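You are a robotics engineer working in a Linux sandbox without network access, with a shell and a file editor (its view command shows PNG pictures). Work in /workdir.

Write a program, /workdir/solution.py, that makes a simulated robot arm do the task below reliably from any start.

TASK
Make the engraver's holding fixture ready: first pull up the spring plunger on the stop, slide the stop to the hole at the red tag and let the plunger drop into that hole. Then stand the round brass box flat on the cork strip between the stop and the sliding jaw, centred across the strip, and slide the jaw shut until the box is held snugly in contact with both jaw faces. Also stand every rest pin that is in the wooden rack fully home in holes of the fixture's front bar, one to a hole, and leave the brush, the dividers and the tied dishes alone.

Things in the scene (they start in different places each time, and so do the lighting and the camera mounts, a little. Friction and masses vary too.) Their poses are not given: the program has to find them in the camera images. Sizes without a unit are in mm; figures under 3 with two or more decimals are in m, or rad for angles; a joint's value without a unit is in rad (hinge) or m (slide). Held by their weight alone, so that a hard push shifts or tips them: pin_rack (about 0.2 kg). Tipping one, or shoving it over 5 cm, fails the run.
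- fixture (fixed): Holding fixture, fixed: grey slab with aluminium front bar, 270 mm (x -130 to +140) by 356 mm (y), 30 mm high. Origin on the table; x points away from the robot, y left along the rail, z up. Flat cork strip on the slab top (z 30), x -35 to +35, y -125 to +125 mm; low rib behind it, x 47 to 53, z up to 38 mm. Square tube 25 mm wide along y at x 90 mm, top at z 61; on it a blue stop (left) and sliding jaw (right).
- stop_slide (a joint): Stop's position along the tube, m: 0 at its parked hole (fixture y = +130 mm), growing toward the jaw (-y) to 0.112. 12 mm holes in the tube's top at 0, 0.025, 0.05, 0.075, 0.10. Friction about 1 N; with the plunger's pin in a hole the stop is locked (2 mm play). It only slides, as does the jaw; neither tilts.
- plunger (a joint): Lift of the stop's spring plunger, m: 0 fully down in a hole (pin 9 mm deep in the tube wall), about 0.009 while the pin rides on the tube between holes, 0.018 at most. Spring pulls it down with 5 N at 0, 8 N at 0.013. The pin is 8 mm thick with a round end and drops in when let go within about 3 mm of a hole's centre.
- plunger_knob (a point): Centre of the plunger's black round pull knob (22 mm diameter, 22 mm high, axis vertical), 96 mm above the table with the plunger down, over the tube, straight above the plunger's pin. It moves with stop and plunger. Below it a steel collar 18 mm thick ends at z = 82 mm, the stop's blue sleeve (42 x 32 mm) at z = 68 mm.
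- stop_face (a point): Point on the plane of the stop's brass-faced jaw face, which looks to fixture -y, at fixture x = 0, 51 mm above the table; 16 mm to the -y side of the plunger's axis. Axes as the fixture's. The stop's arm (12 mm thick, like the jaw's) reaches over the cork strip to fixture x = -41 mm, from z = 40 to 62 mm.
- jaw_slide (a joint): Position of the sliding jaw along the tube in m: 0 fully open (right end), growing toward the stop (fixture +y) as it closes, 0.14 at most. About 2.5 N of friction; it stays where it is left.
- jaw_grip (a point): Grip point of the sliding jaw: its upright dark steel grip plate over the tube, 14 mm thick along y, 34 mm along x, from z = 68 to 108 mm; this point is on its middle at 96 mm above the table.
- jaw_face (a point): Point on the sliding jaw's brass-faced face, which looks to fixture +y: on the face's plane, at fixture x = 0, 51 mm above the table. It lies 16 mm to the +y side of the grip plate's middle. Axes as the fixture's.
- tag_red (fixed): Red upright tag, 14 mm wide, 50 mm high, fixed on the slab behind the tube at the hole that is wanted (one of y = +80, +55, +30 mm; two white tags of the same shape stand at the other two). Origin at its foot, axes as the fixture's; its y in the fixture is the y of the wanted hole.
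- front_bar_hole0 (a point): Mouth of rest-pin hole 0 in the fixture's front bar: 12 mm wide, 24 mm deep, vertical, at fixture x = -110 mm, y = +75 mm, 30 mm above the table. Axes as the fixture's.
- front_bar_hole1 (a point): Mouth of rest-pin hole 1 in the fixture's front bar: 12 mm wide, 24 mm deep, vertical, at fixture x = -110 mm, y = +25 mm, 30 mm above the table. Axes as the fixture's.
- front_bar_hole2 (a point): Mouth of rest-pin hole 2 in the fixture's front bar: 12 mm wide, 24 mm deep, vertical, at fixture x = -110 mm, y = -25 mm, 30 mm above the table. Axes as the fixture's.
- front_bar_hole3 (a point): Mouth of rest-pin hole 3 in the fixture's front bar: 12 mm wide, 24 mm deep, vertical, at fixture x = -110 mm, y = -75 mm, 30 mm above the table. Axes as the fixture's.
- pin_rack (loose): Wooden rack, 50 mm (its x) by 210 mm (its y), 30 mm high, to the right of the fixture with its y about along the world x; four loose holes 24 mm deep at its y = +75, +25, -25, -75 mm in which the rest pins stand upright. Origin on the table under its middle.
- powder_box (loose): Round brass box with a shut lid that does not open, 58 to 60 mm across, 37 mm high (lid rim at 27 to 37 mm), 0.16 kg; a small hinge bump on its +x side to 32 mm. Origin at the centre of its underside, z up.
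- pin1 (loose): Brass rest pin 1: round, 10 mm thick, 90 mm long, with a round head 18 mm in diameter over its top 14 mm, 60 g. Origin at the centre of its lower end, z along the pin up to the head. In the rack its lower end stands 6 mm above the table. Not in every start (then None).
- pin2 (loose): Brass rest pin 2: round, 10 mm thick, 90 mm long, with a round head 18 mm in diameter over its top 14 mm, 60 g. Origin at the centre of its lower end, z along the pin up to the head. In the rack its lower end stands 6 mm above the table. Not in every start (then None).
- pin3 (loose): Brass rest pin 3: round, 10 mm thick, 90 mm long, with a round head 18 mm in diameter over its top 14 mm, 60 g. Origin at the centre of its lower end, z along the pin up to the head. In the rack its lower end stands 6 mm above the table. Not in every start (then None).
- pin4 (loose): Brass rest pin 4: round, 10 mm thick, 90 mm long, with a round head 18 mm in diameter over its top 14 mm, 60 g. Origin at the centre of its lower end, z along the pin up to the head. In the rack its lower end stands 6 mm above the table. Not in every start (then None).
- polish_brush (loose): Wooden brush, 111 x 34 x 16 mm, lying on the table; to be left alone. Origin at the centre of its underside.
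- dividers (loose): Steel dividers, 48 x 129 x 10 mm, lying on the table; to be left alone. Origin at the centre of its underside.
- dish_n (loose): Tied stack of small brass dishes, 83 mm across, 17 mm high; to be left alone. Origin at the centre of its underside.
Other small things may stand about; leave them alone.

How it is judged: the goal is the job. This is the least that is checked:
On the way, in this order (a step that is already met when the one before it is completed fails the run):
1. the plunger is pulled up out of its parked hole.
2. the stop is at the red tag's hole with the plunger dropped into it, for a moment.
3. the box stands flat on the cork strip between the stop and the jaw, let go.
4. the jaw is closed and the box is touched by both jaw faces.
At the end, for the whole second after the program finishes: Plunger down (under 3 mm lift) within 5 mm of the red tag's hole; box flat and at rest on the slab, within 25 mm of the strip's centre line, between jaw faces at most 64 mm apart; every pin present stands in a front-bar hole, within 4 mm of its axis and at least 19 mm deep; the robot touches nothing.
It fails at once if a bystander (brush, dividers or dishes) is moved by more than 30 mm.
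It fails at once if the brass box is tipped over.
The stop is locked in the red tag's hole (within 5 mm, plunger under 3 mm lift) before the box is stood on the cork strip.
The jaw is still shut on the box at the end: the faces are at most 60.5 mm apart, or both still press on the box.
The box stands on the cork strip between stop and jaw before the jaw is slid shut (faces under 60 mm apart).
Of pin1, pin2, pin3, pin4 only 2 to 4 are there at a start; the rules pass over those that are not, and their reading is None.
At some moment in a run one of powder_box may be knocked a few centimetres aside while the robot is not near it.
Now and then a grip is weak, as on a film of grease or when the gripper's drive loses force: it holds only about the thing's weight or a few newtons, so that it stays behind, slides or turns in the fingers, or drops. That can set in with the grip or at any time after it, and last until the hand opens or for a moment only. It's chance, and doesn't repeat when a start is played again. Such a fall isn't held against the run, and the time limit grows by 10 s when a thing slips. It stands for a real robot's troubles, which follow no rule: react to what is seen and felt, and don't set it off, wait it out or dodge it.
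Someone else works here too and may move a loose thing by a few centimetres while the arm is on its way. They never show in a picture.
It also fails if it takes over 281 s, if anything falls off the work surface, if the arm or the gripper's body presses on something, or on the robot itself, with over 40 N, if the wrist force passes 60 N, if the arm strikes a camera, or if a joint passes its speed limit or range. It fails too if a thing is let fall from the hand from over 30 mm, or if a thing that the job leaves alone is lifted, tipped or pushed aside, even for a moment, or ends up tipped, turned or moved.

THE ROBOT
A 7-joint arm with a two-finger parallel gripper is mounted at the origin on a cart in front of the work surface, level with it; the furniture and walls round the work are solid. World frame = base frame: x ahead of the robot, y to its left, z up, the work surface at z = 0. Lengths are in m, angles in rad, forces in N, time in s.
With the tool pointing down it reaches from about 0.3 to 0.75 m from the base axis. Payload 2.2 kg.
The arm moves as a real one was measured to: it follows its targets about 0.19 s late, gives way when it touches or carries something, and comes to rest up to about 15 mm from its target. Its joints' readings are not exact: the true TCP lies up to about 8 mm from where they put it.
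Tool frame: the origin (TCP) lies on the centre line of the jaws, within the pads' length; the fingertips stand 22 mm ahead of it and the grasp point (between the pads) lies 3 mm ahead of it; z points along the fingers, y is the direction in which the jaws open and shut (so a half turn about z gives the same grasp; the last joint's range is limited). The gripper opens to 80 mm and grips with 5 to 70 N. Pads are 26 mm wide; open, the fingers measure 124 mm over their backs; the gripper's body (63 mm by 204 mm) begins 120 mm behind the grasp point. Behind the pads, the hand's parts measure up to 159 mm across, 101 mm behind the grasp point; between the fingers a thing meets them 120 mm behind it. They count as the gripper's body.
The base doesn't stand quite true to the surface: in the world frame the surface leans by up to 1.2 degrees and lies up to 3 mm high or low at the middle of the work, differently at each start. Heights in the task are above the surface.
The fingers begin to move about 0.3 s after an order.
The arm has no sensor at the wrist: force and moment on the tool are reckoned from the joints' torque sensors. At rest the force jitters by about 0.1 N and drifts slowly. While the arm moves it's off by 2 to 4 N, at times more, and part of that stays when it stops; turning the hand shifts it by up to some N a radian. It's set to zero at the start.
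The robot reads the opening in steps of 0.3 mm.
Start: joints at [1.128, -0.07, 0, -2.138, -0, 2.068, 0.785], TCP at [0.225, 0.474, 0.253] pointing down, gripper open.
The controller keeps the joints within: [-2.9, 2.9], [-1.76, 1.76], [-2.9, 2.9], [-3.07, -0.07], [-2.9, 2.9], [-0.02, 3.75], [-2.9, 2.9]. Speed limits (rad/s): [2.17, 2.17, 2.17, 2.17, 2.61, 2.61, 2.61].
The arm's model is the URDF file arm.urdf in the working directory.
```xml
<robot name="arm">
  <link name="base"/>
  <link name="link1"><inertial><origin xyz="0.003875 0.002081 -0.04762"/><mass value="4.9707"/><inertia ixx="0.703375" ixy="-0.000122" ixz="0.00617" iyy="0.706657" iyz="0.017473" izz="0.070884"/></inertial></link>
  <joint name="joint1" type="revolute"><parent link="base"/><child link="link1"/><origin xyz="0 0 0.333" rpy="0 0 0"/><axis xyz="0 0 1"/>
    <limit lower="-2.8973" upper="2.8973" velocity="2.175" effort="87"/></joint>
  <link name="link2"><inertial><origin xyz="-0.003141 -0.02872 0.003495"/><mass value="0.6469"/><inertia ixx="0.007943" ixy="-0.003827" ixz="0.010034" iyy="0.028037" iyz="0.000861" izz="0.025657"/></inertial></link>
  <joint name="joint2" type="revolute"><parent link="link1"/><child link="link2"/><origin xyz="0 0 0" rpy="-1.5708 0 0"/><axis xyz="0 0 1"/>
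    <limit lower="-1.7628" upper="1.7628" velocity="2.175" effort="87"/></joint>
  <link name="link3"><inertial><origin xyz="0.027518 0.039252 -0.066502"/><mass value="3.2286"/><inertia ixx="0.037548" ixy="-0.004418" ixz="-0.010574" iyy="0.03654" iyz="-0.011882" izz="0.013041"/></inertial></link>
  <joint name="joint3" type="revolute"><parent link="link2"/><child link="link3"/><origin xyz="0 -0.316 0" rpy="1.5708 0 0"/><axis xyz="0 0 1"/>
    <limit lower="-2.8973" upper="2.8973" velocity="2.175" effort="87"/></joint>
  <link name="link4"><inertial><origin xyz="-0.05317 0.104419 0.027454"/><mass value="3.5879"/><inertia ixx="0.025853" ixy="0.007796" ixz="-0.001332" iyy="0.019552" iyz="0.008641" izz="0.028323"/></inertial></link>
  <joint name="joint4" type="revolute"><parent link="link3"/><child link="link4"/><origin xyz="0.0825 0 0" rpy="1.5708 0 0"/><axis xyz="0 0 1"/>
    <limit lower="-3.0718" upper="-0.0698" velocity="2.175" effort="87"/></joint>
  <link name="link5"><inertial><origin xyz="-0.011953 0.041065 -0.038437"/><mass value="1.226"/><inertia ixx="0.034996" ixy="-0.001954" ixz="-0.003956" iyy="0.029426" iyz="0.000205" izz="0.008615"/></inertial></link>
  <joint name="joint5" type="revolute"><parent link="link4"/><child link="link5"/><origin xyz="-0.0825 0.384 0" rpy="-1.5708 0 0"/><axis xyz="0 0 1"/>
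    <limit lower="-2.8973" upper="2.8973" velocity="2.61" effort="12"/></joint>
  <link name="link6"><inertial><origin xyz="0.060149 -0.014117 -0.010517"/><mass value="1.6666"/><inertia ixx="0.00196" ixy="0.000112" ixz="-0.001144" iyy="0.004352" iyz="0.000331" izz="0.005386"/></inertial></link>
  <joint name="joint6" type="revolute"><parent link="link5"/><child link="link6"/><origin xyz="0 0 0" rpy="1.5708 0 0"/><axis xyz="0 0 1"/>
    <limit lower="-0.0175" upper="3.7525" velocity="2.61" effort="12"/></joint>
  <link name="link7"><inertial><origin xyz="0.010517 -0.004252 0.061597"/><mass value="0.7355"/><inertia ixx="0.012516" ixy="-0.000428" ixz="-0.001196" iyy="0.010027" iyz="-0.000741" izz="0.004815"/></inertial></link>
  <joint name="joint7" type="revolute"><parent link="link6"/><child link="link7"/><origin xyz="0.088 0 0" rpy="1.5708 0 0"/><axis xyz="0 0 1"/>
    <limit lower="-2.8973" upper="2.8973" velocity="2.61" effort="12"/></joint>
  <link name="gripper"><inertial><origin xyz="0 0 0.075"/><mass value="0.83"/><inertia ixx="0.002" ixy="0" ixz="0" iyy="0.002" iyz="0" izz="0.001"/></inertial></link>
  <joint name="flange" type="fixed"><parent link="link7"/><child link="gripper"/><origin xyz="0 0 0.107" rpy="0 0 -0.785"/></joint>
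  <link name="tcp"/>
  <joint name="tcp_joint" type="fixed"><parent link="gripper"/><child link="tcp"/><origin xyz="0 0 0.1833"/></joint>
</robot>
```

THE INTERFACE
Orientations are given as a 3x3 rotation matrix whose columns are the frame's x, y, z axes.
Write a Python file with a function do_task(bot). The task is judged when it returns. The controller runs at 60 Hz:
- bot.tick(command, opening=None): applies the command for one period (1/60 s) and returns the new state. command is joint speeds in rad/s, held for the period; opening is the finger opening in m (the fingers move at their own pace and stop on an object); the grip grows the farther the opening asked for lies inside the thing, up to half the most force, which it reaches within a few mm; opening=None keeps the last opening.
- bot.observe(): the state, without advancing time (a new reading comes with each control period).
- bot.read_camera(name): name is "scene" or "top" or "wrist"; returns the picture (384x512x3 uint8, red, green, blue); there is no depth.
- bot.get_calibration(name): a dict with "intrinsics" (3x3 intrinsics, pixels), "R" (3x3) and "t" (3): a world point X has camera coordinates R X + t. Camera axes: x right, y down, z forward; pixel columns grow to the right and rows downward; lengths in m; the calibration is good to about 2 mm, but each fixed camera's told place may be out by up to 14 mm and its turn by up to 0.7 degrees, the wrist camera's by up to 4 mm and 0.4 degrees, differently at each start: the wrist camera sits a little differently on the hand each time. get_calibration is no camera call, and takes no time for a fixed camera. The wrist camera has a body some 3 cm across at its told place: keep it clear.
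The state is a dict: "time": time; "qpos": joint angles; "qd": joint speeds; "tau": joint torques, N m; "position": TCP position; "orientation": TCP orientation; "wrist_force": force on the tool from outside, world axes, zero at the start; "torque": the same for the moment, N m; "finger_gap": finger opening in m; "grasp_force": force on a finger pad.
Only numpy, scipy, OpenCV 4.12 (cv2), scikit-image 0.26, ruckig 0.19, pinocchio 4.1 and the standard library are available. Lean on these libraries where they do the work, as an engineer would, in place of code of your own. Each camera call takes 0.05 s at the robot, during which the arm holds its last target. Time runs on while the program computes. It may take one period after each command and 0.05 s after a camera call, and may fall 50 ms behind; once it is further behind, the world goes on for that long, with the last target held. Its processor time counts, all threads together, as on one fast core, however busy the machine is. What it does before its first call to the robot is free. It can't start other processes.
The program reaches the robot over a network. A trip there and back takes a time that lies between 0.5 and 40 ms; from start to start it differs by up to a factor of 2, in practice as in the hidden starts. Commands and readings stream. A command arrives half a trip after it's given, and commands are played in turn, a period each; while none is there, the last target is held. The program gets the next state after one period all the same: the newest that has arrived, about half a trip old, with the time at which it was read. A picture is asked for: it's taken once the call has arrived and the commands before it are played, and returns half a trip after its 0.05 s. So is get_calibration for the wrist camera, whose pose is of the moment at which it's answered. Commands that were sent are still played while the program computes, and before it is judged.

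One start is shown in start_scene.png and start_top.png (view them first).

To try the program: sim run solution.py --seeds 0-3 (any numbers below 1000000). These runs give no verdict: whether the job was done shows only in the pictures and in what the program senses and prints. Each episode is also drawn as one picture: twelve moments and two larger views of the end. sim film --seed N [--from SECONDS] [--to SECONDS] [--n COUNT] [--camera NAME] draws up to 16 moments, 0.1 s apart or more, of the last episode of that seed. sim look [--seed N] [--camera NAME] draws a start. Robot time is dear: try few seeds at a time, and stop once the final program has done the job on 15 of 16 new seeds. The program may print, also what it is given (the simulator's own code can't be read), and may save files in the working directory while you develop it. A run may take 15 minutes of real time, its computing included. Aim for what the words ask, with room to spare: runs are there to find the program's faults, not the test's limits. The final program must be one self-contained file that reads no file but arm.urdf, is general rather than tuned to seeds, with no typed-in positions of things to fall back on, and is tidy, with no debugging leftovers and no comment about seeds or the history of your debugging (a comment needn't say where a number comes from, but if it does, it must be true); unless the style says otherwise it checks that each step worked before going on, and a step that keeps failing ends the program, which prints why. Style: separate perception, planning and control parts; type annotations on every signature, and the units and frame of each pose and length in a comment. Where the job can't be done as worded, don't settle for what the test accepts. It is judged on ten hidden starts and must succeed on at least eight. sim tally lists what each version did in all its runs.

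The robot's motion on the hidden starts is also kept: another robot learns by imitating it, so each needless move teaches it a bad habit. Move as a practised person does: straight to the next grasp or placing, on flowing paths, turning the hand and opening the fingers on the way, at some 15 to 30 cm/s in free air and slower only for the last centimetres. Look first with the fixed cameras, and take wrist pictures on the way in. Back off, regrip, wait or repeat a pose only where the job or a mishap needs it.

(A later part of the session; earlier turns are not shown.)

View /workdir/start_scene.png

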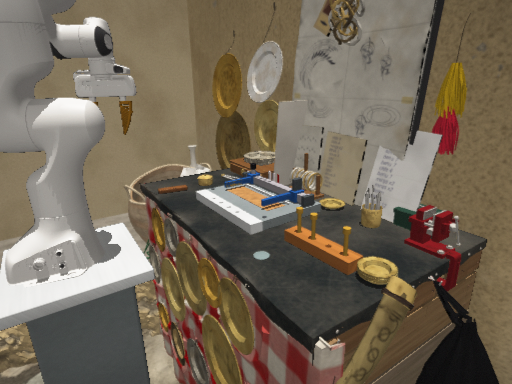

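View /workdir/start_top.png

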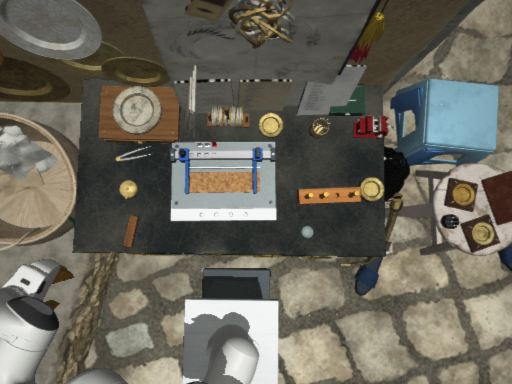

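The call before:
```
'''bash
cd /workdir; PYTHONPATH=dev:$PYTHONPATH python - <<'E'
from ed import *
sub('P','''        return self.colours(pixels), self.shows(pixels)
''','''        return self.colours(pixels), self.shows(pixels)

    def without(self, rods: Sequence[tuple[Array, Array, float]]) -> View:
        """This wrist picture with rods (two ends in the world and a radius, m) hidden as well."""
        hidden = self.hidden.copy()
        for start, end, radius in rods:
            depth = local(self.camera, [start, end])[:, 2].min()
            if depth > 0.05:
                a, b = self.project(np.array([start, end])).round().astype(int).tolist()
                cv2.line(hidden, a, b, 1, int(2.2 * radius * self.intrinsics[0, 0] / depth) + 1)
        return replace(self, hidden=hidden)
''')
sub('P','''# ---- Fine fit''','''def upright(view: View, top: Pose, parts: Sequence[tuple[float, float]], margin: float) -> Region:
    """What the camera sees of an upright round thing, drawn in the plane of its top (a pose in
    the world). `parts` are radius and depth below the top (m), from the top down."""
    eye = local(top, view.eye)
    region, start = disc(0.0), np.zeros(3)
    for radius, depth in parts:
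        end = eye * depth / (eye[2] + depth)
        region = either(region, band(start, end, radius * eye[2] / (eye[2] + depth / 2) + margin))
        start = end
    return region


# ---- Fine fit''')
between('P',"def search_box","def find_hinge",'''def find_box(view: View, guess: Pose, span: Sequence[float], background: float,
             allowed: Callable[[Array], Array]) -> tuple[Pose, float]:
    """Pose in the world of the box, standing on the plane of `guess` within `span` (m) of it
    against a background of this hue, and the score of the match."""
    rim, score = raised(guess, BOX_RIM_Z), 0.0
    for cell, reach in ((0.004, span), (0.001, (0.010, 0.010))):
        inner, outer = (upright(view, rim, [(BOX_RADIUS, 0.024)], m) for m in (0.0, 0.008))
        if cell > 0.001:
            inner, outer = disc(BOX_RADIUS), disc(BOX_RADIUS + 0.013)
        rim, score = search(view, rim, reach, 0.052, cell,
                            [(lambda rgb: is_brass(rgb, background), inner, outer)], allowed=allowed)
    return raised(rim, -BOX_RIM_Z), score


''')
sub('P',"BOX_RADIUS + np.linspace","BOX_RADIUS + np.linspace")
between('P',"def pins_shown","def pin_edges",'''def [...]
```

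```text
0 [519.2, 2.2] -0.11 0.03 -0.117 box [-6.8, 331.8] rack [-52.5, -335.5] -3.79 [0. 1. 0. 1.] [0.83 0.84 0.87 0.87 0.81] 0.09
1 [536.7, -0.0] -1.15 0.08 -0.127 box [-43.3, 380.3] rack [4.4, -306.7] -4.65 [1. 1. 1. 1.] [0.82 0.79 0.83 0.83 0.77] 0.08
2 [539.7, -7.9] 3.4 0.055 -0.108 box [-28.8, 369.3] rack [-71.9, -329.6] -9.34 [1. 1. 1. 1.] [0.8  0.84 0.88 0.88 0.77] 0.09
3 [517.4, 15.4] -0.15 0.055 -0.129 box [22.7, 355.6] rack [-35.1, -335.4] 2.78 [1. 1. 0. 1.] [0.83 0.86 0.91 0.91 0.76] 0.08
4 [484.8, 55.3] -1.17 0.08 -0.118 box [-4.1, 304.7] rack [-21.0, -361.9] 8.82 [0. 1. 1. 1.] [0.89 0.81 0.87 0.87 0.79] 0.09
5 [505.0, 39.2] 5.18 0.08 -0.117 box [6.4, 314.5] rack [-28.1, -343.8] -10.78 [1. 0. 0. 1.] [0.81 0.85 0.89 0.89 0.81] 0.08
6 [532.3, 50.5] -0.55 0.03 -0.116 box [-37.4, 325.1] rack [-17.4, -352.5] -9.3 [1. 1. 1. 1.] [0.86 0.89 0.89 0.89 0.76] 0.09
7 [535.9, 55.0] -1.06 0.08 -0.138 box [-2.0, 325.0] rack [-41.6, -347.5] -4.71 [0. 1. 1. 0.] [0.89 0.82 0.88 0.88 0.83] 0.08
8 [505.9, 64.4] 4.2 0.055 -0.123 box [-21.3, 295.9] rack [-35.5, -367.9] -6.09 [1. 0. 1. 1.] [0.82 0.79 0.82 0.82 0.72] 0.11
9 [509.5, 24.8] -2.01 0.03 -0.111 box [5.0, 328.6] rack [-28.0, -382.6] -3.83 [1. 1. 1. 1.] [0.81 0.87 0.9  0.9  0.77] 0.11
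10 [536.6, 11.1] -4.64 0.055 -0.108 box [-88.7, 355.9] rack [-27.4, -304.7] 13.08 [1. 0. 1. 1.] [0.79 0.87 0.91 0.91 0.79] 0.12
11 [495.9, -17.1] -5.93 0.055 -0.131 box [-26.6, 344.2] rack [26.9, -300.5] 3.0 [1. 1. 1. 1.] [0.85 0.83 0.87 0.87 0.72] 0.11
12 [519.6, 28.0] -4.57 0.08 -0.13 box [-2.6, 338.9] rack [-27.4, -332.4] 0.57 [1. 1. 1. 1.] [0.81 0.85 0.9  0.9  0.77] 0.1
13 [545.2, -29.0] -5.11 0.08 -0.13 box [-80.5, 404.4] rack [3.7, -300.3] -0.45 [1. 1. 0. 1.] [0.8  0.84 0.92 0.92 0.78] 0.1
14 [500.6, 3.6] -0.39 0.055 -0.121 box [-12.1, 366.3] rack [-33.2, -318.4] -4.05 [1. 1. 1. 1.] [0.82 0.82 0.87 0.87 0.75] 0.11
15 [525.9, 35.9] -6.92 0.055 -0.112 box [-50.0, 305.2] rack [-1.3, -362.1] 14.19 [1. 0. 1. 1.] [0.83 0.82 0.87 0.87 0.78] 0.11
16 [527.1, 4.6] -3.07 0.08 -0.127 box [-25.8, 348.5] rack [-27.7, -320.1] 3.07 [1. 1. 1. 1.] [0.85 0.85 0.92 0.92 0.66] 0.11
17 [545.7, 6.5] -6.97 0.03 -0.117 box [-67.7, 375.1] rack [-7.9, -326.9] 12.19 [0. 0. 1. 1.] [0.81 0.75 0.78 0.78 0.78] 0.11
18 [524.8, 2.3] -4.68 0.03 -0.123 box [-35.8, 352.9] rack [-9.4, -331.6] -2.03 [1. 1. 1. 1.] [0.81 0.88 0.93 0.93 0.78] 0.11
19 [515.1, 37.3] -1.93 0.08 -0.111 box [-23.7, 314.1] rack [5.4, -344.0] 7.05 [0. 1. 1. 0.] [0.8  0.92 0.93 0.93 0.83] 0.12
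20 [516.2, 8.4] -1.96 0.03 -0.12 box [-43.1, 378.3] rack [-14.9, -300.7] 9.81 [1. 0. 1. 1.] [0.83 0.81 0.86 0.86 0.82] 0.11
21 [495.3, 51.8] -7.94 0.055 -0.125 box [-20.3, 295.2] rack [16.4, -353.6] -1.25 [1. 1. 1. 0.] [0.82 0.9  0.93 0.93 0.77] 0.11
22 [492.7, 30.5] -0.08 0.08 -0.128 box [-16.1, 313.5] rack [-3.9, -341.0] -4.75 [1. 0. 1. 1.] [0.84 0.84 0.89 0.89 0.8 ] 0.11
23 [531.0, 35.2] -2.69 0.03 -0.124 box [-16.8, 358.4] rack [-15.2, -322.1] 2.65 [0. 1. 1. 0.] [0.84 0.82 0.87 0.87 0.72] 0.12
24 [525.7, -1.7] -1.23 0.08 -0.128 box [-14.8, 331.4] rack [-39.3, -337.7] 3.73 [1. 1. 1. 1.] [0.81 0.83 0.87 0.87 0.72] 0.11
25 [512.9, 6.9] -6.62 0.055 -0.119 box [-60.7, 376.6] rack [-4.2, -314.3] 2.49 [1. 1. 1. 1.] [0.82 0.82 0.88 0.88 0.75] 0.11
26 [511.7, 3.4] 2.27 0.03 -0.114 box [20.0, 344.1] rack [-56.8, -307.2] 4.02 [1. 1. 0. 0.] [0.79 0.9  0.93 0.93 0.84] 0.11
27 [534.6, 16.1] -1.25 0.055 -0.106 box [-22.8, 330.5] rack [-12.0, -304.7] 5.19 [1. 1. 1. 1.] [0.76 0.89 0.91 0.91 0.79] 0.17
28 [532.5, 72.1] 6.55 0.055 -0.113 box [-8.6, 324.0] rack [-103.4, -361.8] -0.8 [1. 1. 0. 0.] [0.82 0.85 0.89 0.89 0.81] 0.18
29 [489.6, 27.6] -0.14 0.055 -0.131 box [-19.4, 322.3] rack [-13.7, -341.4] -4.97 [1. 1. 1. 0.] [0.8  0.86 0.9  0.9  0.79] 0.19
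30 [526.6, -15.4] -6.37 0.055 -0.122 box [-30.2, 337.2] rack [27.9, -301.5] 5.56 [1. 1. 1. 1.] [0.86 0.89 0.91 0.91 0.68] 0.19
31 [532.7, 23.2] 1.2 0.03 -0.127 box [15.5, 345.6] rack [-48.6, -324.6] -10.52 [0. 1. 1. 1.] [0.92 0.82 0.87 0.87 0.79] 0.19
32 [514.9, 67.2] -6.18 0.08 -0.114 box [-35.5, 319.8] rack [-18.6, -381.4] 0.85 [1. 1. 1. 1.] [0.82 0.86 0.88 0.88 0.84] 0.19
33 [491.1, -22.6] -7.38 0.08 -0.113 box [-61.1, 361.7] rack [0.4, -326.0] 1.58 [1. 1. 1. 1.] [0.84 0.86 0.91 0.91 0.77] 0.19
34 [524.2, 45.9] 5.96 0.08 -0.114 box [51.0, 335.6] rack [-74.7, -364.1] -3.51 [1. 1. 1. 1.] [0.79 0.82 0.88 0.88 0.71] 0.19
35 [518.8, 27.2] 3.97 0.055 -0.12 box [31.0, 313.4] rack [-88.0, -329.9] 2.42 [1. 1. 1. 0.] [0.78 0.86 0.9  0.9  0.81] 0.19
36 [494.6, -4.1] -2.11 0.03 -0.131 box [-15.3, 370.8] rack [7.4, -322.5] -6.67 [1. 0. 1. 0.] [0.83 0.84 0.89 0.89 0.79] 0.19
37 [500.2, 24.3] -1.41 0.03 -0.123 box [-15.4, 333.5] rack [-43.6, -337.8] 0.75 [1. 0. 1. 1.] [0.83 0.87 0.91 0.91 0.69] 0.19
38 [500.6, -8.9] 1.62 0.055 -0.111 box [36.2, 383.1] rack [-63.5, -310.6] -4.83 [1. 1. 1. 1.] [0.83 0.87 0.92 0.92 0.77] 0.2
39 [530.5, 9.7] -2.81 0.055 -0.117 box [-63.4, 342.6] rack [-31.9, -339.0] -1.52 [1. 0. 1. 1.] [0.8  0.84 0.9  0.9  0.8 ] 0.2
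40 [514.5, -17.8] -0.39 0.03 -0.127 box [17.1, 349.9] rack [-50.4, -314.4] 2.73 [1. 1. 1. 1.] [0.82 0.86 0.9  0.9  0.72] 0.19
41 [490.5, 53.3] -0.67 0.03 -0.122 box [18.8, 316.9] rack [-34.7, -375.9] -9.21 [1. 0. 1. 1.] [0.79 0.85 0.91 0.91 0.8 ] 0.18
42 [501.0, 45.3] -5.13 0.08 -0.124 box [-59.1, 344.7] rack [-15.5, -350.8] 10.19 [1. 1. 1. 1.] [0.83 0.86 0.89 0.89 0.81] 0.17
43 [520.0, -10.2] -1.24 0.03 -0.126 box [-42.5, 348.4] rack [-12.4, -303.5] 6.86 [1. 1. 0. 1.] [0.85 0.82 0.86 0.86 0.78] 0.18
44 [509.3, -27.8] 5.73 0.055 -0.122 box [48.2, 342.7] rack [-56.7, -291.4] 0.08 [1. 1. 1. 0.] [0.82 0.84 0.86 0.86 0.8 ] 0.18
45 [515.7, -9.2] 1.89 0.055 -0.119 box [-44.1, 351.9] rack [-37.9, -302.9] -5.8 [1. 1. 1. 1.] [0.83 0.84 0.88 0.88 0.74] 0.18
46 [520.8, 23.5] -2.52 0.055 -0.118 box [-4.1, 348.6] rack [-16.5, -354.0] 7.72 [1. 1. 1. 1.] [0.86 0.81 0.88 0.88 0.75] 0.18
47 [535.6, 26.8] -0.75 0.03 -0.113 box [-38.8, 320.7] rack [-15.8, -353.6] -0.53 [1. 1. 1. 1.] [0.83 0.84 0.91 0.91 0.68] 0.18
4 True [-59.2, 395.4, 0.0] [496.0, 386.0] [0.75 0.77 0.77] 0.2617993877991494 0.021 [nan nan nan nan]
5 True [-58.2, 394.4, 0.0] [497.0, 384.9] [0.61 0.54 0.54] 0.2617993877991494 0.019 [nan nan nan nan]
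6 False [-58.2, 394.4, 0.0] [499.2, 380.2] [ 0. -0. -0.] 0.2617993877991494 0.019 [ 0.  0.  0. nan]
7 True [1.0, -15.0, 30.0] [544.3, -31.8] [0.72 0.72 0.72] 0.2617993877991494 0.019 [ 0.  0. nan nan]
8 False [1.0, -15.0, 30.0] [544.4, -28.7] [0.21 0.19 0.19] 0.2617993877991494 0.018 [nan nan nan nan]
9 False [1.0, -15.0, 30.0] [545.3, -25.7] [0.13 0.12 0.12] 0.2617993877991494 0.018 [nan nan nan nan]
10 True [2.0, -10.0, 30.0] [545.8, -24.6] [0.75 0.76 0.76] 0.2617993877991494 0.018 [ 0. nan nan nan]
11 True [1.0, -6.0, 30.0] [543.2, -23.2] [0.84 0.76 0.76] 0.2617993877991494 0.019 [nan  0.  0.  0.]
12 True [2.0, -13.0, 30.0] [548.1, -28.3] [0.9  0.88 0.88] 0.2617993877991494 0.019 [0.   0.   0.25 0.  ]
13 True [3.0, -14.0, 30.0] [549.6, -28.3] [0.87 0.85 0.85] 0.2617993877991494 0.019 [0. 1. 0. 0.]
14 True [1.0, -6.0, 30.0] [543.1, -24.2] [0.75 0.67 0.67] 0.2617993877991494 0.018 [nan  1.  0.  0.]
15 False [1.0, -6.0, 30.0] [541.2, -23.7] [0.07 0.03 0.03] 0.2617993877991494 0.019 [nan nan nan  0.]
16 True [2.0, -10.0, 30.0] [546.9, -24.4] [0.9  0.88 0.88] 0.2617993877991494 0.019 [ 0.  1.  0. nan]
17 True [3.0, -12.0, 30.0] [548.8, -26.7] [0.9  0.86 0.86] 0.2617993877991494 0.019 [0. 1. 1. 0.]
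18 False [3.0, -12.0, 30.0] [543.8, -29.6] [0.15 0.1  0.1 ] 0.2617993877991494 0.02 [nan nan  1.  0.]
19 False [3.0, -12.0, 30.0] [542.8, -30.8] [0.07 0.03 0.03] 0.2617993877991494 0.02 [nan nan nan nan]
20 True [2.0, -9.0, 30.0] [546.3, -25.1] [0.91 0.9  0.9 ] 0.2617993877991494 0.019 [0. 1. 1. 0.]
21 True [3.0, -10.0, 30.0] [547.9, -25.2] [0.88 0.87 0.87] 0.2617993877991494 0.019 [0. 1. 1. 1.]
22 True [3.0, -10.0, 30.0] [547.8, -25.7] [0.86 0.89 0.89] 0.2617993877991494 0.017 [0. 1. 1. 1.]
```

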